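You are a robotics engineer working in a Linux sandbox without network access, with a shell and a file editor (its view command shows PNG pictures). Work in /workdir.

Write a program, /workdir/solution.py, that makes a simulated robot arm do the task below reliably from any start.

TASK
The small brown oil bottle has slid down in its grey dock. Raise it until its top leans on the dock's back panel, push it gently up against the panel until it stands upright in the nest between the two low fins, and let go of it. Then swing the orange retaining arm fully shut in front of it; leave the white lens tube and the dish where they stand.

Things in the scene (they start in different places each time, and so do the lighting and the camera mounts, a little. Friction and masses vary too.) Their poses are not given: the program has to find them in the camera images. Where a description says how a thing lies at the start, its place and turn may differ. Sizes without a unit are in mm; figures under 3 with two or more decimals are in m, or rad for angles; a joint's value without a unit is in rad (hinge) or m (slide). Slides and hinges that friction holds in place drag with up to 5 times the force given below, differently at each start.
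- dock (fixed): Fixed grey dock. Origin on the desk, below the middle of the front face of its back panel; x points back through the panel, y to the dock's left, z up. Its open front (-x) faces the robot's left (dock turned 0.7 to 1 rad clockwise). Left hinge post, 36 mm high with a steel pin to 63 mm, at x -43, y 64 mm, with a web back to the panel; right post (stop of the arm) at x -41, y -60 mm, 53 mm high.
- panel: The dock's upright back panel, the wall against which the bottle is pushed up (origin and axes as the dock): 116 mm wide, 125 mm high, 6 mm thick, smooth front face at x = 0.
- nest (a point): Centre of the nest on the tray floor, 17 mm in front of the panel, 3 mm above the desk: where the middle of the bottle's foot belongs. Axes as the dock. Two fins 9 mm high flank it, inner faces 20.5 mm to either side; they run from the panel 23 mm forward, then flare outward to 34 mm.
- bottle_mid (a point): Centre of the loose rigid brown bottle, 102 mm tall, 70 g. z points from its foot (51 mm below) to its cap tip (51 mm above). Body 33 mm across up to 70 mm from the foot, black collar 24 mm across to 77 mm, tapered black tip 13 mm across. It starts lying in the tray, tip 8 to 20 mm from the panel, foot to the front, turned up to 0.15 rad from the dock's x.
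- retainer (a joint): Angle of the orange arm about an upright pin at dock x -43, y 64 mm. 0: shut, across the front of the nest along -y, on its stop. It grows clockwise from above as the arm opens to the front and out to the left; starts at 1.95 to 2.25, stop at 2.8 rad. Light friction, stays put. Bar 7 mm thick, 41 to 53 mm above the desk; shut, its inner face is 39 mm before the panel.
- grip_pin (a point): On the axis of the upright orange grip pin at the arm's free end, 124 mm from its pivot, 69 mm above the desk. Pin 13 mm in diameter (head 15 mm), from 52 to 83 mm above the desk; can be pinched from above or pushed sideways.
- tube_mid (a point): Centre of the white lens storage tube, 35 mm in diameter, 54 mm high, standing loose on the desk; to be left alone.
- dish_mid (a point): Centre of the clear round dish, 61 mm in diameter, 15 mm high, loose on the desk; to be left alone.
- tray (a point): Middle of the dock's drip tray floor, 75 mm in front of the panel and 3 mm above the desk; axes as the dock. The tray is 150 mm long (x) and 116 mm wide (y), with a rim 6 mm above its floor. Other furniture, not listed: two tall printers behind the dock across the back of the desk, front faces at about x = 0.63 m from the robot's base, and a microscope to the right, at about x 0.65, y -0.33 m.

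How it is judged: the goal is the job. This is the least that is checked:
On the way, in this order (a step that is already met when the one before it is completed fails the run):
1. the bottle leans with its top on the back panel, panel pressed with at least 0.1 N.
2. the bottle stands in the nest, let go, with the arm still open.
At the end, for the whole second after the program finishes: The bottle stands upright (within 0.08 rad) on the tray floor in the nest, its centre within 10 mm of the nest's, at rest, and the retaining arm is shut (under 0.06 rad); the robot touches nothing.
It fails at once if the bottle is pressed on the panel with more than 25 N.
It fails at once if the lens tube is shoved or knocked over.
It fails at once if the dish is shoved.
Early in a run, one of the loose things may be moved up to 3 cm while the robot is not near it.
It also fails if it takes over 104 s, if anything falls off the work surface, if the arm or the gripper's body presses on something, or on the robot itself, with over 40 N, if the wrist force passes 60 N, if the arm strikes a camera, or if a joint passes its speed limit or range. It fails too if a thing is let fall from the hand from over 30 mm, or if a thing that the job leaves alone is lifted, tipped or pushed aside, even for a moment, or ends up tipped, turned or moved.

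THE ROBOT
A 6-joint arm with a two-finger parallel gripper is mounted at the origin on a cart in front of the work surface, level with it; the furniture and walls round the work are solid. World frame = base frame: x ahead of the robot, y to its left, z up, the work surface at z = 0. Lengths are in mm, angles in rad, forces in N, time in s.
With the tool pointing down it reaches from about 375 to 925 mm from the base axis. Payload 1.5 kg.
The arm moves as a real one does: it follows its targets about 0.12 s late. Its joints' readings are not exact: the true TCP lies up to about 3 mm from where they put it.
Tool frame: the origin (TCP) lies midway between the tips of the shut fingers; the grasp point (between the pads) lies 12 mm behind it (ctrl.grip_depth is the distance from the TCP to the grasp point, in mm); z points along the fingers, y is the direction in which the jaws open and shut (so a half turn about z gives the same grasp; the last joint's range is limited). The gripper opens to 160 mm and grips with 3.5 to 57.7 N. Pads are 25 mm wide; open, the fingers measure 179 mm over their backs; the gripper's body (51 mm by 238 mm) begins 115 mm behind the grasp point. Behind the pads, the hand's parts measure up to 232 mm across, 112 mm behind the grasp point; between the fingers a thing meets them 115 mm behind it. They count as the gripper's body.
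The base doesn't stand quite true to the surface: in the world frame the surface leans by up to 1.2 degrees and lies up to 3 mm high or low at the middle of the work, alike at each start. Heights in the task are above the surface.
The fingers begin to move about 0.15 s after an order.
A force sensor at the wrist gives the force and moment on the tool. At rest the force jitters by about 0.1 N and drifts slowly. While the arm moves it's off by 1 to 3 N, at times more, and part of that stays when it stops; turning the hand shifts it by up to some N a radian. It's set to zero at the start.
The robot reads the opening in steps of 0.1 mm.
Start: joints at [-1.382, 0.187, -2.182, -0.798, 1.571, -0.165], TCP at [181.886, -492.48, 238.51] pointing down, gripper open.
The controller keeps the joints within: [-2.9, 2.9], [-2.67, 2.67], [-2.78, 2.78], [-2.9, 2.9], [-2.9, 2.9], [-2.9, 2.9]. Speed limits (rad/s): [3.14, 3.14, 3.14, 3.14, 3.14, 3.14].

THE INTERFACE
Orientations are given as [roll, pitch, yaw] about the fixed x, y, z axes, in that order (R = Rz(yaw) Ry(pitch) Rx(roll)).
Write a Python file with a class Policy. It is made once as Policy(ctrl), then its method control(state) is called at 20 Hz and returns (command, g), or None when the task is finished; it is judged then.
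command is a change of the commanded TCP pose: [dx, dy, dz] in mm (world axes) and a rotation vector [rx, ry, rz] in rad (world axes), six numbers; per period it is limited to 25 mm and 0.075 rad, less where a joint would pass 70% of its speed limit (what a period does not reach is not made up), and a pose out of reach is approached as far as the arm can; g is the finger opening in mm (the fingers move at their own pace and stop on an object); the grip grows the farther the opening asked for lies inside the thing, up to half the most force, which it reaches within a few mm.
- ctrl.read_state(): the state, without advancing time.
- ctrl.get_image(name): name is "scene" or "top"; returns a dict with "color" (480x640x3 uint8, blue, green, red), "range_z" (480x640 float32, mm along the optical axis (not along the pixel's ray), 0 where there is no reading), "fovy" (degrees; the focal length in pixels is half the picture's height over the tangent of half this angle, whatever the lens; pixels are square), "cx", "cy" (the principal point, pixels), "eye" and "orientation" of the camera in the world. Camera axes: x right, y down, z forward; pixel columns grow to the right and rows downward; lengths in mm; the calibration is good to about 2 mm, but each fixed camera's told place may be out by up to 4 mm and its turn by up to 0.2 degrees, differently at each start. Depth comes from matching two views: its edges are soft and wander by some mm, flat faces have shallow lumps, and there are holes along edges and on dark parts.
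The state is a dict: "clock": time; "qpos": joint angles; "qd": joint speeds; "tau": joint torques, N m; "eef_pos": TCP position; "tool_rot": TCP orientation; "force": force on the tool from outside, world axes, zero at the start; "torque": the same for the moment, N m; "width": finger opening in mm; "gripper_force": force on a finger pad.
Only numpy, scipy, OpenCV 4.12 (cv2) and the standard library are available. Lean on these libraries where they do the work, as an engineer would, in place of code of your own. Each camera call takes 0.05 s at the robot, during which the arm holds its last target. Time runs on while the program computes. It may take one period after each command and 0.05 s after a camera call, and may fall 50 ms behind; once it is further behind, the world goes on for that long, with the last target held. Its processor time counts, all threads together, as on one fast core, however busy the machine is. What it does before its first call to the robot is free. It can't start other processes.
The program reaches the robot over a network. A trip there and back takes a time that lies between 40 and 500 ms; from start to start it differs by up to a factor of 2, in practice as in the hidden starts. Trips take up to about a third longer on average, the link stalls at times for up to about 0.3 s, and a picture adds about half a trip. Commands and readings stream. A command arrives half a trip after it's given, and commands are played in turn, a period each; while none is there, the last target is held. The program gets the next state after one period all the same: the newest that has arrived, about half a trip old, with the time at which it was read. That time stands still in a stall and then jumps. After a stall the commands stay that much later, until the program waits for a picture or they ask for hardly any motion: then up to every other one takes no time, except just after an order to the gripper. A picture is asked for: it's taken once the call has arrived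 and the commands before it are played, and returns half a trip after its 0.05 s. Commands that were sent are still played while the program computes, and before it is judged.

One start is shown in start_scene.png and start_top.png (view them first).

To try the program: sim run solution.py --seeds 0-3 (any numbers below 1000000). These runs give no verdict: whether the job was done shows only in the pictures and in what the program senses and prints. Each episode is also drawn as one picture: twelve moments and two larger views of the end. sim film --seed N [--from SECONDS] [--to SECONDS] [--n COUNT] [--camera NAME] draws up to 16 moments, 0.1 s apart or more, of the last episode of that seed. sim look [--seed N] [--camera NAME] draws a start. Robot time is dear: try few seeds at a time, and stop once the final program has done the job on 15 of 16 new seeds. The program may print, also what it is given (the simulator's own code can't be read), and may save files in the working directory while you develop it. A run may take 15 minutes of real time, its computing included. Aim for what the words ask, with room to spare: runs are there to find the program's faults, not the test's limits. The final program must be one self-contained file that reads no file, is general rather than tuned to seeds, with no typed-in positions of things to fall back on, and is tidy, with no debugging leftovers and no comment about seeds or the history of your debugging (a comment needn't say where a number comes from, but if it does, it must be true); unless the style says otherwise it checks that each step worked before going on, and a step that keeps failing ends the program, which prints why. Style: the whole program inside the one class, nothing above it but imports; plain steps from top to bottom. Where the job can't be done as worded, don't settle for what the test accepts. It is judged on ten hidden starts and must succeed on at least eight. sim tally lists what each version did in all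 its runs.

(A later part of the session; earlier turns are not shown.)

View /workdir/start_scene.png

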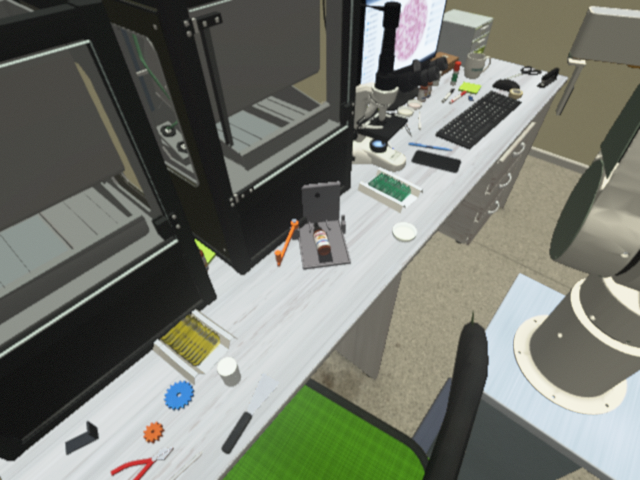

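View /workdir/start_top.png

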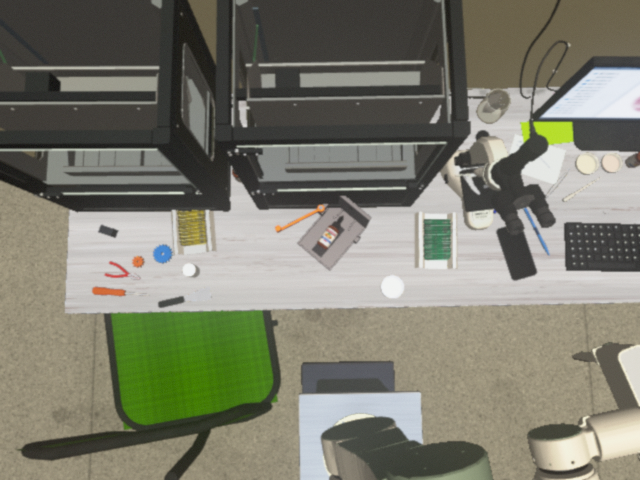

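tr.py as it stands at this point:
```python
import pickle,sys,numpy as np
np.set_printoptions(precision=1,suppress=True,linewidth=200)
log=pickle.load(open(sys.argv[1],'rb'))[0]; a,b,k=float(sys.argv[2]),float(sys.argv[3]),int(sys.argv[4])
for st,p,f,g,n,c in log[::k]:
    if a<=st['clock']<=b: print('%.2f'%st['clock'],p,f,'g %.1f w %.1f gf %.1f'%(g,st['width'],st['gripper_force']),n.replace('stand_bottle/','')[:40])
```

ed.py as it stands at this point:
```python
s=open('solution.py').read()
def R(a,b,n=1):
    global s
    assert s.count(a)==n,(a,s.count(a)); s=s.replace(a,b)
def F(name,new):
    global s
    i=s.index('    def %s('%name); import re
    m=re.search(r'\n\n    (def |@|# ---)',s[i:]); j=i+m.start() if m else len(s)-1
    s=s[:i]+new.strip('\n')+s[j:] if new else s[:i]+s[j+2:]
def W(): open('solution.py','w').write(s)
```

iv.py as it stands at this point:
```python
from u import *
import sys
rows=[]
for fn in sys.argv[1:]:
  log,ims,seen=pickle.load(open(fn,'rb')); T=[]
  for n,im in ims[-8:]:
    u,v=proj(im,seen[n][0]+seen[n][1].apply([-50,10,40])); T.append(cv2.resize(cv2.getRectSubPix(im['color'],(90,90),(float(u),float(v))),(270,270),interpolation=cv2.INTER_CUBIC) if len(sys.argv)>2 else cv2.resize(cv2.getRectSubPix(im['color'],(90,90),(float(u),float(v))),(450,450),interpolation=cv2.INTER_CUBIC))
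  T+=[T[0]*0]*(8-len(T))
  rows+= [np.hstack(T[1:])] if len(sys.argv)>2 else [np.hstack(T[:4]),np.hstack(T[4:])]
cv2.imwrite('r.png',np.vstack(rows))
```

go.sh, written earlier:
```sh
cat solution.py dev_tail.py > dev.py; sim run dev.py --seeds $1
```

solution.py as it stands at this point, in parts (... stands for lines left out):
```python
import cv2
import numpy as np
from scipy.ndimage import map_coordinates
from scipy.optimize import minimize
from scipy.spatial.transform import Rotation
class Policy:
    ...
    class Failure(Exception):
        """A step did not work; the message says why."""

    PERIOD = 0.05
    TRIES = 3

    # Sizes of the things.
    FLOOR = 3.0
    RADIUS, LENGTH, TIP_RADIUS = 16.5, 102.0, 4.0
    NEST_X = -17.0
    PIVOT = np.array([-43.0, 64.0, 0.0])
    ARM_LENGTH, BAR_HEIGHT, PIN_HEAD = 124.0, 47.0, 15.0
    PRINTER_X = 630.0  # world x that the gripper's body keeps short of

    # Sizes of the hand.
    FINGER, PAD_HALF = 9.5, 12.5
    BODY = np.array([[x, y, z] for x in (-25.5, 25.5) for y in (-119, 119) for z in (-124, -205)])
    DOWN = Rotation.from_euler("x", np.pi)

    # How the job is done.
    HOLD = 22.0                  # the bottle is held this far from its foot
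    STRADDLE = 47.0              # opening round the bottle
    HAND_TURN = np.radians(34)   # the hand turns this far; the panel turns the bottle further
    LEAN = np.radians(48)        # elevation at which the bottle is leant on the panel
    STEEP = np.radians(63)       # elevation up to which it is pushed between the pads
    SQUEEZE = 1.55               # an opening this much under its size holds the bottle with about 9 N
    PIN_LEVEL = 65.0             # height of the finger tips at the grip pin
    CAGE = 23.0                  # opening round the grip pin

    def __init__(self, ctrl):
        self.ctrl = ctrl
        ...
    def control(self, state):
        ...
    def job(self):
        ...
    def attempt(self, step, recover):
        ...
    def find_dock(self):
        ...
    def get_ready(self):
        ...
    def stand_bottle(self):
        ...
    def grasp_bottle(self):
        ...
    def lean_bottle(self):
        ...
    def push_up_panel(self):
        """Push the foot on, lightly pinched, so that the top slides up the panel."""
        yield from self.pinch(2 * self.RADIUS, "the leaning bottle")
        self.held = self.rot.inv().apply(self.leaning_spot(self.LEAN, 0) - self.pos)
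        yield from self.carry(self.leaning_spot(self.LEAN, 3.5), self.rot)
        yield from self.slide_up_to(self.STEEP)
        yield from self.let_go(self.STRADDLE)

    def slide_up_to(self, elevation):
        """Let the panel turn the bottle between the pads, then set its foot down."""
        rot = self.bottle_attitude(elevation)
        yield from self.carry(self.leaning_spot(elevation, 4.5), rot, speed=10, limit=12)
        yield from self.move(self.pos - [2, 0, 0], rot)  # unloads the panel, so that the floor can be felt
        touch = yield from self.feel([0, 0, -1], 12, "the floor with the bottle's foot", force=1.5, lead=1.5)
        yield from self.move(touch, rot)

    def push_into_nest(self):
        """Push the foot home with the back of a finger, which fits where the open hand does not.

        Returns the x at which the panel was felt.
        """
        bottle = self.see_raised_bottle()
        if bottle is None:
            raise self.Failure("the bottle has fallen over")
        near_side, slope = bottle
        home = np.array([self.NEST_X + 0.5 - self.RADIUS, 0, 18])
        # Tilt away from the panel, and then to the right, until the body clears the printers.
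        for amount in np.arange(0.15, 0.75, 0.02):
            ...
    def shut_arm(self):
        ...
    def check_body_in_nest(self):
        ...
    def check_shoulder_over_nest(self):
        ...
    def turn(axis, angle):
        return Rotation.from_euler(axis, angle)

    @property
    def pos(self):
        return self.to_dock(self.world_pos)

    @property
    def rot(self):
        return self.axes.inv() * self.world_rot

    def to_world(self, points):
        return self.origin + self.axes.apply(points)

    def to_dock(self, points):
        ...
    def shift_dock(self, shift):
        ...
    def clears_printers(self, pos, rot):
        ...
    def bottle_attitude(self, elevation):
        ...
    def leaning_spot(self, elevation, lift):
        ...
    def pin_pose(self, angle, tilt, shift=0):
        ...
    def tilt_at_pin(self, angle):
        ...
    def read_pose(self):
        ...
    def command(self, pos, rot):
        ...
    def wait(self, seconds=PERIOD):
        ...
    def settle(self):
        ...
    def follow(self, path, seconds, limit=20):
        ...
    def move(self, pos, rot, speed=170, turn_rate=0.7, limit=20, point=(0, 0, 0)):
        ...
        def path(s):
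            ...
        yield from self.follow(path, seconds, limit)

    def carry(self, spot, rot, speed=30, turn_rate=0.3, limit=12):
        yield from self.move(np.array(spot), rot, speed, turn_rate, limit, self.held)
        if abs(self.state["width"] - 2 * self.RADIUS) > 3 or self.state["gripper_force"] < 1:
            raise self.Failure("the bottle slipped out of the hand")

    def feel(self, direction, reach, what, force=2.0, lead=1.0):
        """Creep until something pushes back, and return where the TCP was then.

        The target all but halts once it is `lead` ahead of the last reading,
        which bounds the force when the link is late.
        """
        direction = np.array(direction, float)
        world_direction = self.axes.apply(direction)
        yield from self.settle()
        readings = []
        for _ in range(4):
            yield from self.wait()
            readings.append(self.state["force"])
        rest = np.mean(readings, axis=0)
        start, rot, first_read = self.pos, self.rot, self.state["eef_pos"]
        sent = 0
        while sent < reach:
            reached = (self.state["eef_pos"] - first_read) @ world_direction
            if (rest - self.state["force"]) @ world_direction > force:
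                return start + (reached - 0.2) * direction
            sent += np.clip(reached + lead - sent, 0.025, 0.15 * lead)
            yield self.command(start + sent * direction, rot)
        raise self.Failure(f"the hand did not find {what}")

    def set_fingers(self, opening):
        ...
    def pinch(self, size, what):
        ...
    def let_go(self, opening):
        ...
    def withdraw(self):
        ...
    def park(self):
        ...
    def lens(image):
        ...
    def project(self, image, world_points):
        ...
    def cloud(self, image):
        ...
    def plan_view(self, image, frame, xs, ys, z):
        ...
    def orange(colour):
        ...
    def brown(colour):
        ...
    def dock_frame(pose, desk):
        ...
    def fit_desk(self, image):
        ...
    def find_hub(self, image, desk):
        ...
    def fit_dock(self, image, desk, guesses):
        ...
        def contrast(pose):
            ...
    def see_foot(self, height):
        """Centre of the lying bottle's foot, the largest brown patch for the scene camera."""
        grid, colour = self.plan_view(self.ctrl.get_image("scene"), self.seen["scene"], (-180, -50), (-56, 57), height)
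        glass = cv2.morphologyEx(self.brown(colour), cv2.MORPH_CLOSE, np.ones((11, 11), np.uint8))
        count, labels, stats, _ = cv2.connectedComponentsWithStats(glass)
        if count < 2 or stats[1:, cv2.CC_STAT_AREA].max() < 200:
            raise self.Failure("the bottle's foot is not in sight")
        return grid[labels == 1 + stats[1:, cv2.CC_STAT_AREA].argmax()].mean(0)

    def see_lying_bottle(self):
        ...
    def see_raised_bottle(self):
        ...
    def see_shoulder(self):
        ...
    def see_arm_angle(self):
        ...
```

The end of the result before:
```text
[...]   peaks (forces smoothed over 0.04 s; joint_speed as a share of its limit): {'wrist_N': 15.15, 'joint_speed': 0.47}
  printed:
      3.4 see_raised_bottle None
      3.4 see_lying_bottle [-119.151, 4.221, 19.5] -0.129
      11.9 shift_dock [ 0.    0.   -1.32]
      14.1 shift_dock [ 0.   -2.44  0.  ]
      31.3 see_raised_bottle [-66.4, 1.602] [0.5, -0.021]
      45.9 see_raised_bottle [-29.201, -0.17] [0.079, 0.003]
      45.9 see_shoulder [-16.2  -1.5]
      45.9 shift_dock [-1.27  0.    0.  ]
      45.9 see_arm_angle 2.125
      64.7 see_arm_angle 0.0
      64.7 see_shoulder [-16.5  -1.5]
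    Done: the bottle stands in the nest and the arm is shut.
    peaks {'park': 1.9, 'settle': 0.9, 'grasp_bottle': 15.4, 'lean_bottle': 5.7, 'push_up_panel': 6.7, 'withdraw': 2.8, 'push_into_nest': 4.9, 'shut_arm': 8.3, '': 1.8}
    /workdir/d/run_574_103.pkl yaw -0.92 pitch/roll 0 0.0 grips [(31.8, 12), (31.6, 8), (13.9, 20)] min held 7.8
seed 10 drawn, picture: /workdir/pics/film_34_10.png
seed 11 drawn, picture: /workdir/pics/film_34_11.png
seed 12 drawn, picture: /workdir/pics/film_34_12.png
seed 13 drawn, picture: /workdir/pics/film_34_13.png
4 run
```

```bash
cd /workdir; python3 tr.py d/run_602_-47.pkl 10 24 3; python3 tr.py d/run_595_38.pkl 16 23 4; sim film --seed 10 --from 16 --to 23 --n 12 --camera top
```

```text
10.15 [-91.9   0.6  12.6] [-0.9 -1.9  2.7] g 47.0 w 47.0 gf 1.4 grasp_bottle/move/follow
10.30 [-91.9   0.7  12.5] [-2.8 -4.9  8.2] g 47.0 w 47.0 gf 4.0 grasp_bottle/move/follow
10.45 [-91.9   0.7  12.5] [-2.9 -5.   8. ] g 31.4 w 47.0 gf 4.2 grasp_bottle/pinch/set_fingers/wait
10.59 [-91.6   1.1  13.2] [-0.  -0.1 -0.1] g 31.4 w 47.0 gf 0.0 grasp_bottle/pinch/set_fingers/wait
10.73 [-91.7   1.   13.5] [ 0.1 -0.2 -0. ] g 31.4 w 40.1 gf 0.0 grasp_bottle/pinch/set_fingers/wait
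10.89 [-92.    0.7  13.4] [ 0.3 -0.1 -0.2] g 31.4 w 32.0 gf 18.8 grasp_bottle/pinch/set_fingers/wait
11.03 [-92.1   0.7  13.4] [-0.1 -0.2 -0.5] g 31.4 w 32.0 gf 21.6 grasp_bottle/pinch/set_fingers/wait
11.12 [-92.1   0.6  13.5] [ 0.2 -0.1 -0.4] g 31.4 w 32.0 gf 21.7 grasp_bottle/carry/move/follow
11.12 [-92.1   0.6  13.5] [ 0.2 -0.1 -0.4] g 31.4 w 32.0 gf 21.7 grasp_bottle/carry/move/follow
11.49 [-92.2   0.7  13.5] [ 0.1 -0.2 -0.6] g 31.4 w 32.0 gf 21.7 grasp_bottle/carry/move/follow
11.65 [-92.3   0.5  14.8] [ 0.1 -0.2 -1.1] g 31.4 w 32.0 gf 21.7 grasp_bottle/carry/move/follow
11.79 [-92.1   0.8  18.4] [-0.1  0.1 -1. ] g 31.4 w 32.0 gf 21.7 grasp_bottle/carry/move/follow
11.95 [-91.9   1.   20. ] [ 0.2  0.1 -0.6] g 31.4 w 32.0 gf 21.7 grasp_bottle/carry/move/follow
12.07 [-90.9   0.7  20.3] [ 0.2  0.2 -0.9] g 31.4 w 32.0 gf 21.7 grasp_bottle/wait
12.56 [-91.8   3.6  19.5] [ 0.2 -0.2 -0.9] g 31.4 w 32.0 gf 21.7 lean_bottle/carry/move/follow
12.71 [-91.6   3.5  19.6] [ 0.4 -0.1 -0.9] g 31.4 w 32.0 gf 21.7 lean_bottle/carry/move/follow
12.85 [-91.1   3.6  20.2] [ 0.6 -0.1 -0.7] g 31.4 w 32.0 gf 21.7 lean_bottle/carry/move/follow
12.96 [-90.8   3.5  20.4] [ 0.5  0.1 -0.6] g 31.4 w 32.0 gf 21.7 lean_bottle/carry/move/follow
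13.14 [-91.2   3.7  20.5] [-0.4  0.3 -0.7] g 31.4 w 32.0 gf 21.6 lean_bottle/carry/move/follow
13.31 [-88.5   3.1  21.9] [ 1.2 -0.2 -0.2] g 31.4 w 32.0 gf 21.6 lean_bottle/carry/move/follow
13.45 [-88.3   3.1  22.4] [ 0.6 -0.3 -0.9] g 31.4 w 32.0 gf 21.6 lean_bottle/carry/move/follow
13.60 [-88.2   2.5  22.8] [ 0.5 -0.4 -0.8] g 31.4 w 32.0 gf 21.6 lean_bottle/carry/move/follow
13.75 [-87.4   2.4  23.8] [-0.   0.2 -1. ] g 31.4 w 32.0 gf 21.6 lean_bottle/carry/move/follow
13.90 [-86.5   2.3  24.7] [ 0.2  0.3 -1.1] g 31.4 w 32.0 gf 21.6 lean_bottle/carry/move/follow
14.05 [-85.8   2.3  25.5] [-0.  -0.2 -1.3] g 31.4 w 32.0 gf 21.6 lean_bottle/carry/move/follow
14.20 [-85.2   2.2  26.2] [ 0.1 -0.1 -1.1] g 31.4 w 32.0 gf 21.6 lean_bottle/carry/move/follow
14.36 [-84.6   2.   26.8] [-0.2 -0.2 -1. ] g 31.4 w 32.0 gf 21.6 lean_bottle/carry/move/follow
14.50 [-83.9   1.7  27.4] [ 0.3 -0.2 -1.2] g 31.4 w 32.0 gf 21.6 lean_bottle/carry/move/follow
14.65 [-82.9   1.5  28. ] [-0.  -0.2 -0.9] g 31.4 w 32.0 gf 21.6 lean_bottle/carry/move/follow
14.81 [-79.7   1.5  28.2] [-0.1 -0.1 -1.5] g 31.4 w 32.0 gf 21.6 lean_bottle/carry/move/follow
14.95 [-75.3   1.2  27.8] [ 0.  -0.  -1.1] g 31.4 w 32.0 gf 21.6 lean_bottle/carry/move/follow
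15.10 [-70.8   1.1  27.9] [ 0.6  0.4 -1.1] g 31.4 w 32.0 gf 21.6 lean_bottle/slide_up_to/carry/move/follo
15.25 [-68.3   1.1  28. ] [ 0.1 -0.1 -1.1] g 31.4 w 32.0 gf 21.6 lean_bottle/slide_up_to/carry/move/follo
15.41 [-68.    1.2  27.9] [ 0.1 -0.  -1. ] g 31.4 w 32.0 gf 21.6 lean_bottle/slide_up_to/carry/move/follo
15.55 [-67.3   1.3  28. ] [ 0.3 -0.1 -1.1] g 31.4 w 32.0 gf 21.6 lean_bottle/slide_up_to/carry/move/follo
15.70 [-66.    1.3  28.2] [ 0.3 -0.2 -1. ] g 31.4 w 32.0 gf 21.6 lean_bottle/slide_up_to/carry/move/follo
15.84 [-64.4   1.2  28.4] [ 0.4 -0.1 -1.4] g 31.4 w 32.0 gf 21.6 lean_bottle/slide_up_to/carry/move/follo
15.99 [-62.5   1.2  28.6] [ 0.3 -0.4 -0.7] g 31.4 w 32.0 gf 21.6 lean_bottle/slide_up_to/carry/move/follo
16.16 [-60.4   1.3  28.8] [-0.4 -0.3 -1.2] g 31.4 w 32.0 gf 21.6 lean_bottle/slide_up_to/carry/move/follo
16.31 [-59.5   1.5  28.3] [-4.4 -0.9 -1.8] g 31.4 w 32.0 gf 21.7 lean_bottle/slide_up_to/carry/move/follo
16.46 [-58.7   1.8  27.8] [-7.3 -0.6 -2.6] g 31.4 w 32.0 gf 21.4 lean_bottle/slide_up_to/carry/move/follo
16.61 [-57.7   2.   27.6] [-7.7 -0.8 -2.5] g 31.4 w 32.0 gf 21.1 lean_bottle/slide_up_to/carry/move/follo
16.76 [-56.8   2.1  27.6] [-7.9 -0.4 -2.6] g 31.4 w 32.0 gf 21.1 lean_bottle/slide_up_to/move/follow
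16.89 [-56.2   2.1  27.7] [-7.9 -0.5 -2.8] g 31.4 w 32.0 gf 21.1 lean_bottle/slide_up_to/move/follow
17.04 [-56.1   2.1  27.7] [-7.7 -0.6 -2.8] g 31.4 w 32.0 gf 21.1 lean_bottle/slide_up_to/feel/settle/wait
17.21 [-56.4   2.1  27.9] [-6.6  0.  -2.3] g 31.4 w 32.0 gf 21.1 lean_bottle/slide_up_to/feel/settle/wait
17.33 [-56.4   2.1  28. ] [-6.2 -0.  -2.3] g 31.4 w 32.0 gf 21.1 lean_bottle/slide_up_to/feel/wait
17.51 [-56.4   2.1  28. ] [-6.2 -0.  -2.5] g 31.4 w 32.0 gf 21.1 lean_bottle/slide_up_to/feel
17.66 [-56.4   2.1  28. ] [-6.2 -0.1 -2.4] g 31.4 w 32.0 gf 21.1 lean_bottle/slide_up_to/feel
17.81 [-56.4   2.1  28. ] [-6.2 -0.2 -2.6] g 31.4 w 32.0 gf 21.1 lean_bottle/slide_up_to/feel
17.95 [-56.3   2.   27.9] [-5.6  0.3 -1.9] g 31.4 w 32.0 gf 21.1 lean_bottle/slide_up_to/feel
18.09 [-56.2   2.   27.7] [-5.7  0.5 -1.5] g 31.4 w 32.0 gf 21.1 lean_bottle/slide_up_to/feel
18.24 [-56.1   2.1  27.6] [-5.6  0.4 -1.5] g 31.4 w 32.0 gf 21.1 lean_bottle/slide_up_to/feel
18.41 [-56.    2.1  27.5] [-5.7  0.7 -1.2] g 31.4 w 32.0 gf 21.1 lean_bottle/slide_up_to/feel
18.55 [-56.    2.1  27.5] [-5.7  0.4 -1.3] g 31.4 w 32.0 gf 21.1 lean_bottle/slide_up_to/feel
18.69 [-56.    2.1  27.4] [-5.6  0.5 -1.2] g 31.4 w 32.0 gf 21.1 lean_bottle/slide_up_to/feel
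18.85 [-56.    2.1  27.4] [-5.6  0.6 -1.3] g 31.4 w 32.0 gf 21.1 lean_bottle/slide_up_to/feel
19.00 [-55.9   2.1  27.4] [-5.4  0.4 -1.1] g 31.4 w 32.0 gf 21.1 lean_bottle/slide_up_to/feel
19.15 [-55.9   2.1  27.3] [-5.6  0.4 -1.1] g 31.4 w 32.0 gf 21.1 lean_bottle/slide_up_to/feel
19.30 [-55.8   2.1  27.3] [-5.4  0.5 -0.9] g 31.4 w 32.0 gf 21.1 lean_bottle/slide_up_to/feel
19.46 [-55.8   2.1  27.2] [-5.4  0.5 -0.8] g 31.4 w 32.0 gf 21.1 lean_bottle/slide_up_to/move/follow
19.60 [-55.8   2.1  27.2] [-5.3  0.4 -0.9] g 31.4 w 32.0 gf 21.1 lean_bottle/slide_up_to/move/follow
19.76 [-55.8   2.1  27.2] [-5.4  0.3 -1.1] g 36.0 w 32.0 gf 21.1 lean_bottle/let_go/set_fingers/wait
19.91 [-56.1   2.1  27.8] [-6.3 -0.2 -2.7] g 36.0 w 32.0 gf 21.1 lean_bottle/let_go/set_fingers/wait
20.06 [-53.1   0.6  30. ] [ 1.4 -0.7 -0.2] g 36.0 w 35.1 gf 0.0 lean_bottle/let_go/set_fingers/wait
20.19 [-53.6   1.   30. ] [ 0.8 -0.   0.1] g 36.0 w 35.9 gf 0.0 lean_bottle/let_go/set_fingers/wait
20.35 [-54.    0.9  29.8] [ 0.5 -0.2 -0.3] g 36.0 w 36.0 gf 0.0 lean_bottle/let_go/set_fingers/wait
20.51 [-54.4   0.9  29.7] [ 0.4 -0.1  0. ] g 31.4 w 36.0 gf 0.0 push_up_panel/pinch/set_fingers/wait
20.65 [-54.6   0.9  29.7] [ 0.3 -0.3  0. ] g 31.4 w 36.0 gf 0.0 push_up_panel/pinch/set_fingers/wait
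20.81 [-54.7   0.9  29.7] [ 0.2 -0.4 -0.1] g 31.4 w 32.4 gf 0.0 push_up_panel/pinch/set_fingers/wait
20.96 [-54.6   0.9  29.7] [ 0.4 -0.4 -0. ] g 31.4 w 31.5 gf 0.1 push_up_panel/pinch/set_fingers/wait
21.11 [-54.6   0.9  29.7] [ 0.5 -0.5  0.2] g 31.4 w 31.4 gf 0.1 push_up_panel/pinch/set_fingers/wait
21.25 [-54.6   0.9  29.7] [ 0.4 -0.7 -0. ] g 31.2 w 31.4 gf 0.1 push_up_panel/pinch/set_fingers/wait
21.38 [-54.6   0.9  29.7] [ 0.5 -0.7  0.1] g 31.2 w 31.4 gf 0.1 push_up_panel/pinch/set_fingers/wait
21.56 [-54.6   0.9  29.7] [ 0.3 -0.4  0.1] g 31.2 w 31.3 gf 0.1 push_up_panel/pinch/set_fingers/wait
21.70 [-54.6   0.9  29.7] [ 0.4 -0.6 -0.1] g 31.2 w 31.3 gf 0.1 push_up_panel/pinch/set_fingers/wait
21.86 [-54.6   0.9  29.7] [ 0.4 -0.6  0.1] g 31.2 w 31.3 gf 0.1 push_up_panel/pinch/set_fingers/wait
21.99 [-54.6   0.9  29.7] [ 0.4 -0.4  0.1] g 30.9 w 31.3 gf 0.1 push_up_panel/pinch/set_fingers/wait
22.16 [-54.6   0.9  29.7] [ 0.4 -0.7  0.2] g 30.9 w 31.3 gf 0.1 push_up_panel/pinch/set_fingers/wait
22.31 [-54.6   0.9  29.7] [ 0.4 -0.6  0. ] g 30.9 w 31.0 gf 0.1 push_up_panel/pinch/set_fingers/wait
22.46 [-54.6   0.9  29.7] [ 0.4 -0.5 -0.1] g 30.9 w 31.0 gf 0.1 push_up_panel/pinch/set_fingers/wait
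22.60 [-54.6   0.9  29.7] [ 0.3 -0.5  0.1] g 30.9 w 31.0 gf 0.1 push_up_panel/pinch/set_fingers/wait
22.76 [-54.6   0.9  29.7] [ 0.2 -0.4  0. ] g 30.2 w 31.0 gf 0.1 push_up_panel/pinch/set_fingers/wait
22.91 [-54.6   0.9  29.7] [ 0.4 -0.4 -0. ] g 30.2 w 31.0 gf 0.1 push_up_panel/pinch/set_fingers/wait
23.06 [-54.6   0.9  29.7] [ 0.5 -0.6  0.2] g 30.2 w 30.3 gf 0.1 push_up_panel/pinch/set_fingers/wait
23.20 [-54.6   0.9  29.7] [ 0.3 -0.5 -0. ] g 30.2 w 30.3 gf 0.1 push_up_panel/pinch/set_fingers/wait
23.36 [-54.6   0.9  29.7] [ 0.2 -0.6  0.1] g 30.2 w 30.3 gf 0.1 push_up_panel/pinch/set_fingers/wait
23.51 [-54.6   0.9  29.7] [ 0.3 -0.4  0. ] g 29.2 w 30.3 gf 0.1 push_up_panel/pinch/set_fingers/wait
23.66 [-54.6   0.9  29.7] [ 0.3 -0.6  0.2] g 29.2 w 30.3 gf 0.1 push_up_panel/pinch/set_fingers/wait
23.81 [-54.6   0.9  29.7] [ 0.5 -0.5 -0.2] g 29.2 w 29.3 gf 0.6 push_up_panel/pinch/set_fingers/wait
23.95 [-54.6   0.9  29.7] [ 0.7 -0.4 -0.3] g 29.2 w 29.3 gf 0.7 push_up_panel/pinch/set_fingers/wait
16.02 [-84.4   1.9  24. ] [-0.4  0.1 -1.3] g 31.4 w 32.0 gf 22.1 lean_bottle/carry/move/follow
16.24 [-82.7   1.5  25.3] [-0.3 -0.  -0.8] g 31.4 w 32.0 gf 22.1 lean_bottle/carry/move/follow
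16.43 [-81.    1.8  26.1] [-0.7 -0.2 -0.7] g 31.4 w 32.0 gf 22.1 lean_bottle/carry/move/follow
16.63 [-74.5   1.4  26.1] [-0.5 -0.1 -0.8] g 31.4 w 32.0 gf 22.1 lean_bottle/carry/move/follow
16.82 [-68.5   1.2  26. ] [-0.1 -0.4 -0.5] g 31.4 w 32.0 gf 22.1 lean_bottle/slide_up_to/carry/move/follo
17.04 [-66.8   1.2  25.9] [-0.1 -0.4 -0.8] g 31.4 w 32.0 gf 22.1 lean_bottle/slide_up_to/carry/move/follo
17.24 [-66.2   1.3  26. ] [-0.5 -0.2 -0.9] g 31.4 w 32.0 gf 22.1 lean_bottle/slide_up_to/carry/move/follo
17.44 [-64.5   1.2  26.1] [-0.3 -0.4 -0.9] g 31.4 w 32.0 gf 22.1 lean_bottle/slide_up_to/carry/move/follo
17.64 [-62.2   1.1  26.3] [-0.2 -0.4 -0.8] g 31.4 w 32.0 gf 22.1 lean_bottle/slide_up_to/carry/move/follo
17.84 [-59.6   1.2  26.8] [-1.1 -0.7 -0.9] g 31.4 w 32.0 gf 22.1 lean_bottle/slide_up_to/carry/move/follo
18.03 [-58.6   1.4  26. ] [-5.5 -1.3 -1.6] g 31.4 w 32.0 gf 22.2 lean_bottle/slide_up_to/carry/move/follo
18.24 [-57.5   1.6  25.4] [-8.6 -1.2 -2.6] g 31.4 w 32.0 gf 21.9 lean_bottle/slide_up_to/carry/move/follo
18.43 [-56.2   1.8  25.4] [-8.6 -0.9 -2.6] g 31.4 w 32.0 gf 21.6 lean_bottle/slide_up_to/carry/move/follo
18.63 [-55.3   1.9  25.5] [-8.7 -0.7 -2.9] g 31.4 w 32.0 gf 21.6 lean_bottle/slide_up_to/move/follow
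18.84 [-55.3   1.9  25.5] [-8.5 -0.4 -2.9] g 31.4 w 32.0 gf 21.6 lean_bottle/slide_up_to/feel/settle/wait
19.04 [-55.4   2.1  26.1] [-7.3 -0.1 -2.5] g 31.4 w 32.0 gf 21.6 lean_bottle/slide_up_to/feel/wait
19.24 [-55.4   2.1  26.1] [-7.3 -0.2 -2.4] g 31.4 w 32.0 gf 21.6 lean_bottle/slide_up_to/feel
19.44 [-55.4   2.1  26.1] [-7.2 -0.4 -2.3] g 31.4 w 32.0 gf 21.6 lean_bottle/slide_up_to/feel
19.61 [-55.4   2.1  26.1] [-7.3 -0.1 -2.1] g 31.4 w 32.0 gf 21.6 lean_bottle/slide_up_to/feel
19.84 [-55.1   2.   25.7] [-6.6  0.8 -1.2] g 31.4 w 32.0 gf 21.6 lean_bottle/slide_up_to/feel
20.02 [-54.9   2.   25.5] [-6.6  0.6 -1.1] g 31.4 w 32.0 gf 21.6 lean_bottle/slide_up_to/feel
20.24 [-54.8   2.   25.4] [-6.3  0.7 -0.8] g 31.4 w 32.0 gf 21.6 lean_bottle/slide_up_to/move/follow
20.43 [-54.8   2.   25.4] [-6.3  0.5 -1.2] g 36.0 w 32.0 gf 21.6 lean_bottle/let_go/set_fingers/wait
20.61 [-55.2   2.1  25.9] [-7.4 -0.  -2.7] g 36.0 w 32.0 gf 21.6 lean_bottle/let_go/set_fingers/wait
20.83 [-52.6   1.5  28.1] [-0.1 -0.1  0.2] g 36.0 w 35.9 gf 0.0 lean_bottle/let_go/set_fingers/wait
21.02 [-52.9   1.2  27.8] [-0.1 -0.4  0.1] g 36.0 w 36.0 gf 0.0 lean_bottle/let_go/set_fingers/wait
21.23 [-53.5   1.3  27.7] [-0.  -0.4  0.1] g 31.4 w 36.0 gf 0.0 push_up_panel/pinch/set_fingers/wait
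21.43 [-53.7   1.3  27.6] [-0.4 -0.5  0.2] g 31.4 w 33.3 gf 0.1 push_up_panel/pinch/set_fingers/wait
21.64 [-53.8   1.3  27.6] [-0.1 -0.4  0.3] g 31.4 w 31.9 gf 17.8 push_up_panel/pinch/set_fingers/wait
21.83 [-53.8   1.3  27.6] [-0.2 -0.5  0.2] g 31.4 w 31.9 gf 17.8 push_up_panel/carry/move/follow
22.02 [-53.8   1.3  27.6] [-0.  -0.5  0.1] g 31.4 w 31.9 gf 17.8 push_up_panel/carry/move/follow
22.22 [-54.    1.3  29.2] [-0.2 -0.1 -0.7] g 31.4 w 31.9 gf 17.8 push_up_panel/slide_up_to/carry/move/fol
22.44 [-53.9   1.5  31.1] [-0.4 -0.1 -0.8] g 31.4 w 31.9 gf 17.8 push_up_panel/slide_up_to/carry/move/fol
22.63 [-54.    1.3  30.7] [-0.2 -0.3 -1. ] g 31.4 w 31.9 gf 17.8 push_up_panel/slide_up_to/carry/move/fol
22.82 [-53.    1.1  30.2] [-2.6 -0.8 -1.4] g 31.4 w 31.9 gf 17.7 push_up_panel/slide_up_to/carry/move/fol
picture: /workdir/pics/part_0_10.png
```

View /workdir/pics/part_0_10.png

```bash
cd /workdir; sim film --seed 10 --from 19.5 --to 21 --n 12 --camera scene
```

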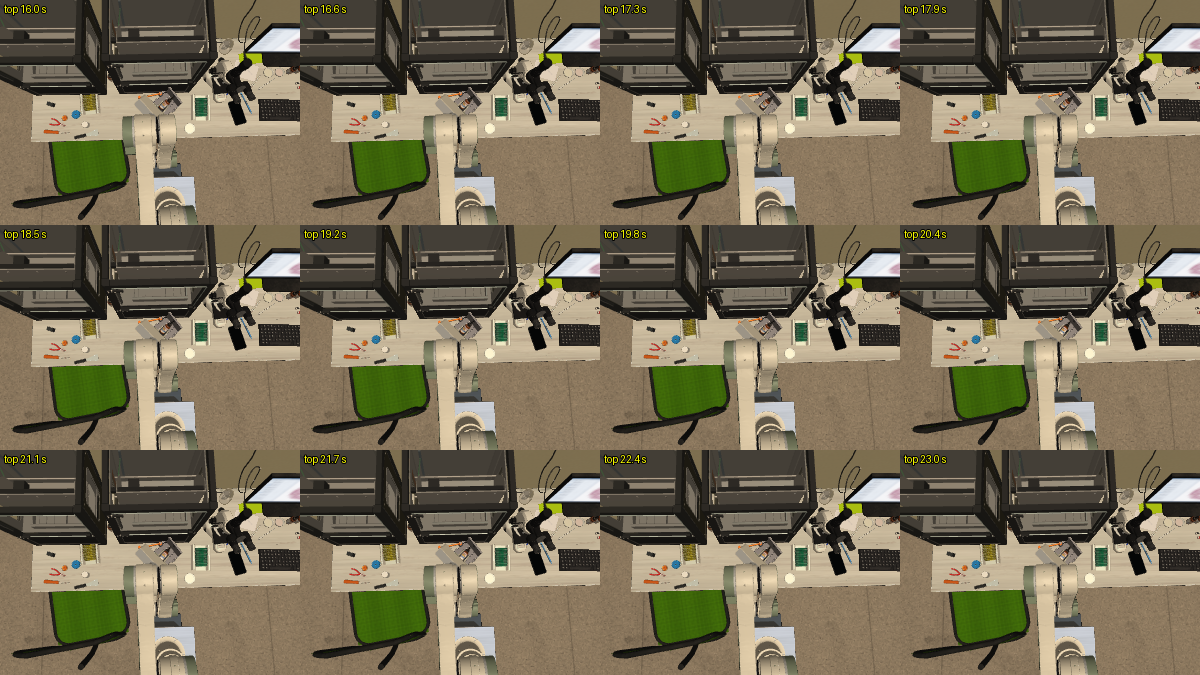

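```text
picture: /workdir/pics/part_1_10.png
```

```bash
cd /workdir; cat > e5.py <<'E'
import ed; from ed import R,F,W
F('slide_up_to','''
    def slide_up_to(self, elevation):
        """Let the panel turn the bottle between the pads, then set its foot down."""
        unloaded = self.state["force"]
        rot = self.bottle_attitude(elevation)
        yield from self.carry(self.leaning_spot(elevation, 4.5), rot, speed=10, limit=15)
        yield from self.settle()
        # The arm gives a few mm under the load; make that up.
        yield from self.move(self.pos + np.clip(self.pos - self.read_pos, -4, 4), rot, speed=10, limit=8)
        # Friction on the panel also holds the hand up, so the floor must push harder than that can.
        on_panel = abs(self.axes.inv().apply(self.state["force"] - unloaded)[0])
        yield from self.feel([0, 0, -1], 14, "the floor with the bottle's foot",
                             force=2.5 + 0.35 * on_panel, lead=4, unloaded=unloaded)
        yield from self.move(self.read_pos - [0.5, 0, 0], rot)
''')
R('''    def feel(self, direction, reach, what, force=2.0, lead=1.0):''','''    def feel(self, direction, reach, what, force=2.0, lead=1.0, unloaded=None):''')
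R('''        rest = np.mean(readings, axis=0)
''','''        rest = np.mean(readings, axis=0) if unloaded is None else unloaded
''')
R("0.025, 0.15 * lead)","0.025, min(0.15 * lead, 0.2))")
R('''    @property
    def rot(self):''','''    @property
    def read_pos(self):
        return self.to_dock(self.state["eef_pos"])

    @property
    def rot(self):''')
R("np.radians(48) ","np.radians(52) ")
R("np.radians(63) ","np.radians(63) ")
R("16.5, 102.0, 4.0","16.5, 102.0, 2.5")
R('''        return grid[labels == 1 + stats[1:, cv2.CC_STAT_AREA].argmax()].mean(0)''',
'''        patch = grid[labels == 1 + stats[1:, cv2.CC_STAT_AREA].argmax()]
        return patch.mean(0) - [2.5, 0, 0]  # the patch includes the glass below the label''')
W()
E
python3 e5.py; python3 iv.py d/run_595_38.pkl; cp r.png r2.png; sh go.sh 10 | tee o.txt;  grep -q Traceback o.txt || sh go.sh 12; python3 tr.py d/run_602_-47.pkl 15 31 4
```

View /workdir/r2.png

```text
seed 10: ran (66.29 s, 0.16 s of it while the program computed)
  peaks (forces smoothed over 0.04 s; joint_speed as a share of its limit): {'wrist_N': 12.19, 'joint_speed': 0.48}
  printed:
      2.9 see_raised_bottle None
      2.9 see_lying_bottle [-116.323, -3.237, 19.5] 0.079
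      10.1 shift_dock [0.   0.   1.12]
      12.2 shift_dock [ 0.  -1.5  0. ]
      31.6 see_raised_bottle [-55.317, 1.031] [0.427, -0.088]
      46.5 see_raised_bottle [-28.02, -4.351] [0.04, 0.056]
      46.5 see_shoulder [-18.5  -2. ]
      46.5 shift_dock [1.33 0.   0.  ]
      46.5 see_arm_angle 2.009
      64.5 see_arm_angle -0.019
      64.5 see_shoulder [-18.5  -2. ]
    Done: the bottle stands in the nest and the arm is shut.
    peaks {'park': 3.1, 'settle': 1.3, 'grasp_bottle': 10.5, 'lean_bottle': 8.6, 'push_up_panel': 9.5, 'withdraw': 2.0, 'push_into_nest': 5.7, 'shut_arm': 12.2, '': 1.0}
    /workdir/d/run_602_-47.pkl yaw -0.95 pitch/roll 0 0.16 grips [(32.0, 22), (32.0, 22), (13.9, 20)] min held 21.5
seed 10 drawn, picture: /workdir/pics/film_35_10.png
1 run
seed 12: ran (69.16 s, 0.45 s of it while the program computed)
  peaks (forces smoothed over 0.04 s; joint_speed as a share of its limit): {'wrist_N': 11.81, 'joint_speed': 0.45}
  printed:
      3.1 see_raised_bottle None
      3.1 see_lying_bottle [-118.498, -1.998, 19.5] -0.095
      11.7 shift_dock [ 0.   0.  -2.6]
      13.8 shift_dock [ 0.   -0.39  0.  ]
      32.9 see_raised_bottle [-55.018, -0.569] [0.351, 0.004]
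      48.5 see_raised_bottle [-29.985, -0.51] [0.04, 0.012]
      48.5 see_shoulder [-17.5  -3. ]
      48.5 shift_dock [1.98 0.   0.  ]
      48.5 see_arm_angle 2.104
      67.3 see_arm_angle -0.012
      67.3 see_shoulder [-17.5  -3. ]
    Done: the bottle stands in the nest and the arm is shut.
    peaks {'park': 1.7, 'settle': 1.2, 'grasp_bottle': 11.4, 'lean_bottle': 9.9, 'push_up_panel': 9.0, 'withdraw': 3.5, 'push_into_nest': 4.8, 'shut_arm': 11.8, '': 1.6}
    /workdir/d/run_595_38.pkl yaw -0.95 pitch/roll 0 0.12 grips [(32.0, 22), (31.9, 19), (13.9, 20)] min held 18.3
seed 12 drawn, picture: /workdir/pics/film_36_12.png
1 run
15.20 [-67.8   1.2  27.4] [ 0.3 -0.  -0.9] g 31.4 w 32.0 gf 22.4 lean_bottle/slide_up_to/carry/move/follo
15.40 [-67.    1.3  27.3] [ 0.  -0.  -1.1] g 31.4 w 32.0 gf 22.4 lean_bottle/slide_up_to/carry/move/follo
15.58 [-66.2   1.4  27.4] [ 0.4 -0.2 -1. ] g 31.4 w 32.0 gf 22.4 lean_bottle/slide_up_to/carry/move/follo
15.80 [-64.4   1.3  27.6] [ 0.4  0.  -1.2] g 31.4 w 32.0 gf 22.4 lean_bottle/slide_up_to/carry/move/follo
15.98 [-62.4   1.3  27.8] [-0.2 -0.5 -0.8] g 31.4 w 32.0 gf 22.4 lean_bottle/slide_up_to/carry/move/follo
16.20 [-61.1   1.6  27. ] [-5.4 -1.2 -2. ] g 31.4 w 32.0 gf 22.6 lean_bottle/slide_up_to/carry/move/follo
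16.38 [-59.6   2.   26.6] [-7.2 -0.7 -2.6] g 31.4 w 32.0 gf 21.7 lean_bottle/slide_up_to/carry/move/follo
16.60 [-56.8   2.1  26.8] [-7.3 -0.1 -2.7] g 31.4 w 32.0 gf 21.6 lean_bottle/slide_up_to/carry/move/follo
16.79 [-54.3   2.1  27.1] [-7.1  0.2 -2.7] g 31.4 w 32.0 gf 21.7 lean_bottle/slide_up_to/carry/move/follo
17.00 [-52.    2.1  27.5] [-6.4  0.1 -2.8] g 31.4 w 32.0 gf 21.7 lean_bottle/slide_up_to/carry/move/follo
17.20 [-50.6   2.   27.7] [-6.5 -0.2 -2.6] g 31.4 w 32.0 gf 21.7 lean_bottle/slide_up_to/settle/wait
17.40 [-49.9   2.   27.7] [-6.2 -0.  -2.8] g 31.4 w 32.0 gf 21.8 lean_bottle/slide_up_to/settle/wait
17.57 [-49.8   2.   27.8] [-6.2 -0.1 -2.8] g 31.4 w 32.0 gf 21.7 lean_bottle/slide_up_to/move/follow
17.80 [-49.8   2.   27.8] [-6.6 -0.2 -2.9] g 31.4 w 32.0 gf 21.7 lean_bottle/slide_up_to/move/follow
17.99 [-48.4   1.8  28.9] [-5.9  0.  -2.3] g 31.4 w 32.0 gf 21.8 lean_bottle/slide_up_to/feel/settle/wait
18.20 [-47.1   1.6  29.9] [-5.7 -0.1 -2.7] g 31.4 w 32.0 gf 21.8 lean_bottle/slide_up_to/feel/settle/wait
18.40 [-47.    1.6  29.9] [-5.9 -0.1 -2.6] g 31.4 w 32.0 gf 21.8 lean_bottle/slide_up_to/feel/wait
18.60 [-47.    1.6  29.9] [-6.  -0.  -2.8] g 31.4 w 32.0 gf 21.8 lean_bottle/slide_up_to/feel
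18.80 [-47.    1.6  29.9] [-5.9 -0.  -2.8] g 31.4 w 32.0 gf 21.8 lean_bottle/slide_up_to/feel
18.99 [-46.9   1.5  29.7] [-5.1  0.7 -1.5] g 31.4 w 32.0 gf 21.9 lean_bottle/slide_up_to/feel
19.18 [-46.5   1.6  29.4] [-4.5  0.7 -0.9] g 31.4 w 32.0 gf 21.9 lean_bottle/slide_up_to/feel
19.38 [-45.7   0.8  28.6] [-4.1  0.9 -0.5] g 31.4 w 32.0 gf 22.0 lean_bottle/slide_up_to/feel
19.60 [-45.2   0.3  27.7] [-3.7  0.4 -0.3] g 31.4 w 32.0 gf 22.0 lean_bottle/slide_up_to/feel
19.80 [-45.1   0.   26.9] [-3.7 -0.3 -0.2] g 31.4 w 32.0 gf 21.9 lean_bottle/slide_up_to/feel
20.00 [-45.1  -0.   26. ] [-3.4 -0.5  0.1] g 31.4 w 32.0 gf 21.9 lean_bottle/slide_up_to/feel
20.18 [-45.1   0.1  25.2] [-3.5 -0.3  0.1] g 31.4 w 32.0 gf 21.9 lean_bottle/slide_up_to/feel
20.38 [-45.    0.2  24.8] [-3.8 -0.6  1.3] g 31.4 w 32.0 gf 21.9 lean_bottle/slide_up_to/feel
20.59 [-44.8   0.3  24.6] [-4.9 -1.1  4.7] g 31.4 w 32.0 gf 21.9 lean_bottle/slide_up_to/move/follow
20.80 [-44.6   0.5  24.5] [-5.6 -1.6  5.8] g 36.0 w 32.0 gf 21.8 lean_bottle/let_go/set_fingers/wait
20.99 [-44.7   0.5  24.6] [-4.9 -1.8  2.9] g 36.0 w 32.0 gf 21.8 lean_bottle/let_go/set_fingers/wait
21.18 [-44.3  -0.   24.2] [ 0.4 -0.2 -0.1] g 36.0 w 35.6 gf 0.0 lean_bottle/let_go/set_fingers/wait
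21.38 [-44.7   0.2  24.4] [ 0.3 -0.2 -0.2] g 36.0 w 36.0 gf 0.0 lean_bottle/let_go/set_fingers/wait
21.58 [-45.    0.4  24.5] [0.4 0.  0. ] g 31.4 w 36.0 gf 0.0 push_up_panel/pinch/set_fingers/wait
21.80 [-45.3   0.5  24.5] [ 0.5 -0.3 -0. ] g 31.4 w 36.0 gf 0.0 push_up_panel/pinch/set_fingers/wait
21.99 [-45.4   0.5  24.4] [ 0.5 -0.1 -0.1] g 31.4 w 32.0 gf 21.4 push_up_panel/pinch/set_fingers/wait
22.20 [-45.4   0.5  24.4] [ 0.6 -0.4 -0.3] g 31.4 w 32.0 gf 22.1 push_up_panel/pinch/set_fingers/wait
22.40 [-45.4   0.5  24.4] [ 0.6 -0.3 -0.4] g 31.4 w 32.0 gf 22.1 push_up_panel/carry/move/follow
22.59 [-45.6   0.5  24.5] [ 0.4 -0.2 -1.1] g 31.4 w 32.0 gf 22.1 push_up_panel/carry/move/follow
22.80 [-45.6   0.7  27.5] [ 0.5 -0.2 -1. ] g 31.4 w 32.0 gf 22.1 push_up_panel/slide_up_to/carry/move/fol
22.99 [-45.6   0.7  27.8] [ 0.2 -0.2 -0.9] g 31.4 w 32.0 gf 22.1 push_up_panel/slide_up_to/carry/move/fol
23.19 [-45.3   0.7  27.5] [-0.2 -0.2 -1.1] g 31.4 w 32.0 gf 22.1 push_up_panel/slide_up_to/carry/move/fol
23.40 [-43.8   0.9  26.9] [-4.9 -0.9 -2.2] g 31.4 w 32.0 gf 22.1 push_up_panel/slide_up_to/carry/move/fol
23.59 [-41.4   1.1  27. ] [-5.4  0.3 -2.2] g 31.4 w 32.0 gf 22.1 push_up_panel/slide_up_to/carry/move/fol
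23.80 [-38.5   1.   27.2] [-5.4  0.1 -2.4] g 31.4 w 32.0 gf 22.1 push_up_panel/slide_up_to/carry/move/fol
24.00 [-36.2   0.9  27.4] [-5.2 -0.2 -2.2] g 31.4 w 32.0 gf 22.0 push_up_panel/slide_up_to/carry/move/fol
24.18 [-34.8   0.9  27.5] [-4.8  0.1 -2.7] g 31.4 w 32.0 gf 22.0 push_up_panel/slide_up_to/settle/wait
24.40 [-34.3   0.9  27.5] [-4.8 -0.2 -2.3] g 31.4 w 32.0 gf 21.9 push_up_panel/slide_up_to/settle/wait
24.59 [-34.3   0.8  27.5] [-4.8 -0.2 -2.2] g 31.4 w 32.0 gf 21.9 push_up_panel/slide_up_to/move/follow
24.80 [-34.    0.8  27.7] [-5.   0.1 -2.1] g 31.4 w 32.0 gf 21.9 push_up_panel/slide_up_to/move/follow
25.00 [-32.8   0.7  28.7] [-4.8 -0.1 -2.2] g 31.4 w 32.0 gf 21.9 push_up_panel/slide_up_to/feel/settle/wa
25.20 [-32.1   0.5  29.2] [-4.7  0.  -2.1] g 31.4 w 32.0 gf 21.8 push_up_panel/slide_up_to/feel/settle/wa
25.39 [-31.9   0.3  29.2] [-4.7  0.6 -2.2] g 31.4 w 32.0 gf 21.9 push_up_panel/slide_up_to/feel/wait
25.59 [-31.9   0.3  29.2] [-4.8  0.6 -2.1] g 31.4 w 32.0 gf 21.9 push_up_panel/slide_up_to/feel
25.79 [-31.7   0.3  29.3] [-4.4  0.2 -2. ] g 31.4 w 32.0 gf 21.8 push_up_panel/slide_up_to/feel
25.99 [-31.1   0.3  29. ] [-4.1  1.  -1.1] g 31.4 w 32.0 gf 21.9 push_up_panel/slide_up_to/feel
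26.20 [-30.7  -0.2  28.2] [-3.4  0.3 -0.1] g 31.4 w 32.0 gf 21.8 push_up_panel/slide_up_to/feel
26.27 [-30.7  -0.3  27.8] [-3.4 -0.1 -0.1] g 31.4 w 32.0 gf 21.8 push_up_panel/slide_up_to/feel
26.59 [-30.8  -0.4  26.6] [-3.2 -0.4  0.1] g 31.4 w 32.0 gf 21.8 push_up_panel/slide_up_to/feel
26.79 [-30.9  -0.3  25.7] [-3.2  0.1 -0.3] g 31.4 w 32.0 gf 21.8 push_up_panel/slide_up_to/feel
26.98 [-31.   -0.2  25. ] [-3.3 -0.2 -0.1] g 31.4 w 32.0 gf 21.8 push_up_panel/slide_up_to/feel
27.20 [-30.8  -0.2  24.4] [-3.6 -0.3  1.4] g 31.4 w 32.0 gf 21.8 push_up_panel/slide_up_to/feel
27.39 [-30.6  -0.   24.3] [-4.5 -0.9  3.9] g 31.4 w 32.0 gf 21.8 push_up_panel/slide_up_to/move/follow
27.59 [-30.3   0.1  24.1] [-5.5 -1.5  7.1] g 47.0 w 32.0 gf 21.8 push_up_panel/let_go/set_fingers/wait
27.79 [-30.3   0.2  24.1] [-5.4 -1.8  5.3] g 47.0 w 32.0 gf 21.8 push_up_panel/let_go/set_fingers/wait
27.93 [-30.3   0.1  24.2] [-3.1 -0.4  2.4] g 47.0 w 32.0 gf 21.7 push_up_panel/let_go/set_fingers/wait
28.18 [-30.6  -0.4  23.6] [ 0.3 -0.1  0.1] g 47.0 w 46.6 gf 0.0 push_up_panel/let_go/set_fingers/wait
28.38 [-31.   -0.1  23.9] [ 0.3 -0.  -0.2] g 47.0 w 47.0 gf 0.0 withdraw/move/follow
28.59 [-31.2   0.1  23.9] [ 0.3 -0.1 -0. ] g 47.0 w 47.0 gf 0.0 withdraw/move/follow
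28.79 [-32.6  -0.3  25.4] [ 0.7 -0.1 -0.9] g 47.0 w 47.0 gf 0.0 withdraw/move/follow
28.99 [-39.   -1.9  35.3] [ 0.8  0.1 -0.2] g 47.0 w 47.0 gf 0.0 withdraw/move/follow
29.15 [-46.   -3.4  46.3] [ 0.3  0.  -0.2] g 47.0 w 47.0 gf 0.0 withdraw/move/follow
29.40 [-54.5  -5.2  60. ] [ 0.3 -0.2  0.3] g 47.0 w 47.0 gf 0.0 withdraw/move/follow
29.59 [-56.1  -6.4  62.5] [ 0.6 -0.4 -1.5] g 47.0 w 47.0 gf 0.0 withdraw/move/follow
29.80 [-56.4  -6.4  86.4] [-0.1 -0.7 -0.4] g 47.0 w 47.0 gf 0.0 withdraw/move/follow
29.98 [-56.4  -5.9 120.6] [ 0.3 -0.6  0.9] g 47.0 w 47.0 gf 0.0 withdraw/park/move/follow
30.19 [-56.3  -5.4 149.1] [0.5 0.8 0.4] g 47.0 w 47.0 gf 0.0 withdraw/park/move/follow
30.39 [-55.7  -8.7 149.5] [-0.1  0.5 -1.1] g 47.0 w 47.0 gf 0.0 withdraw/park/move/follow
30.58 [-48.2 -25.6 150.6] [ 0.3  1.  -0.7] g 47.0 w 47.0 gf 0.0 withdraw/park/move/follow
30.80 [-32.5 -59.7 155.1] [0.4 0.4 0.9] g 47.0 w 47.0 gf 0.0 withdraw/park/move/follow
30.99 [-14.6 -99.  160.8] [-0.2  0.1 -0.1] g 47.0 w 47.0 gf 0.0 withdraw/park/move/follow
```

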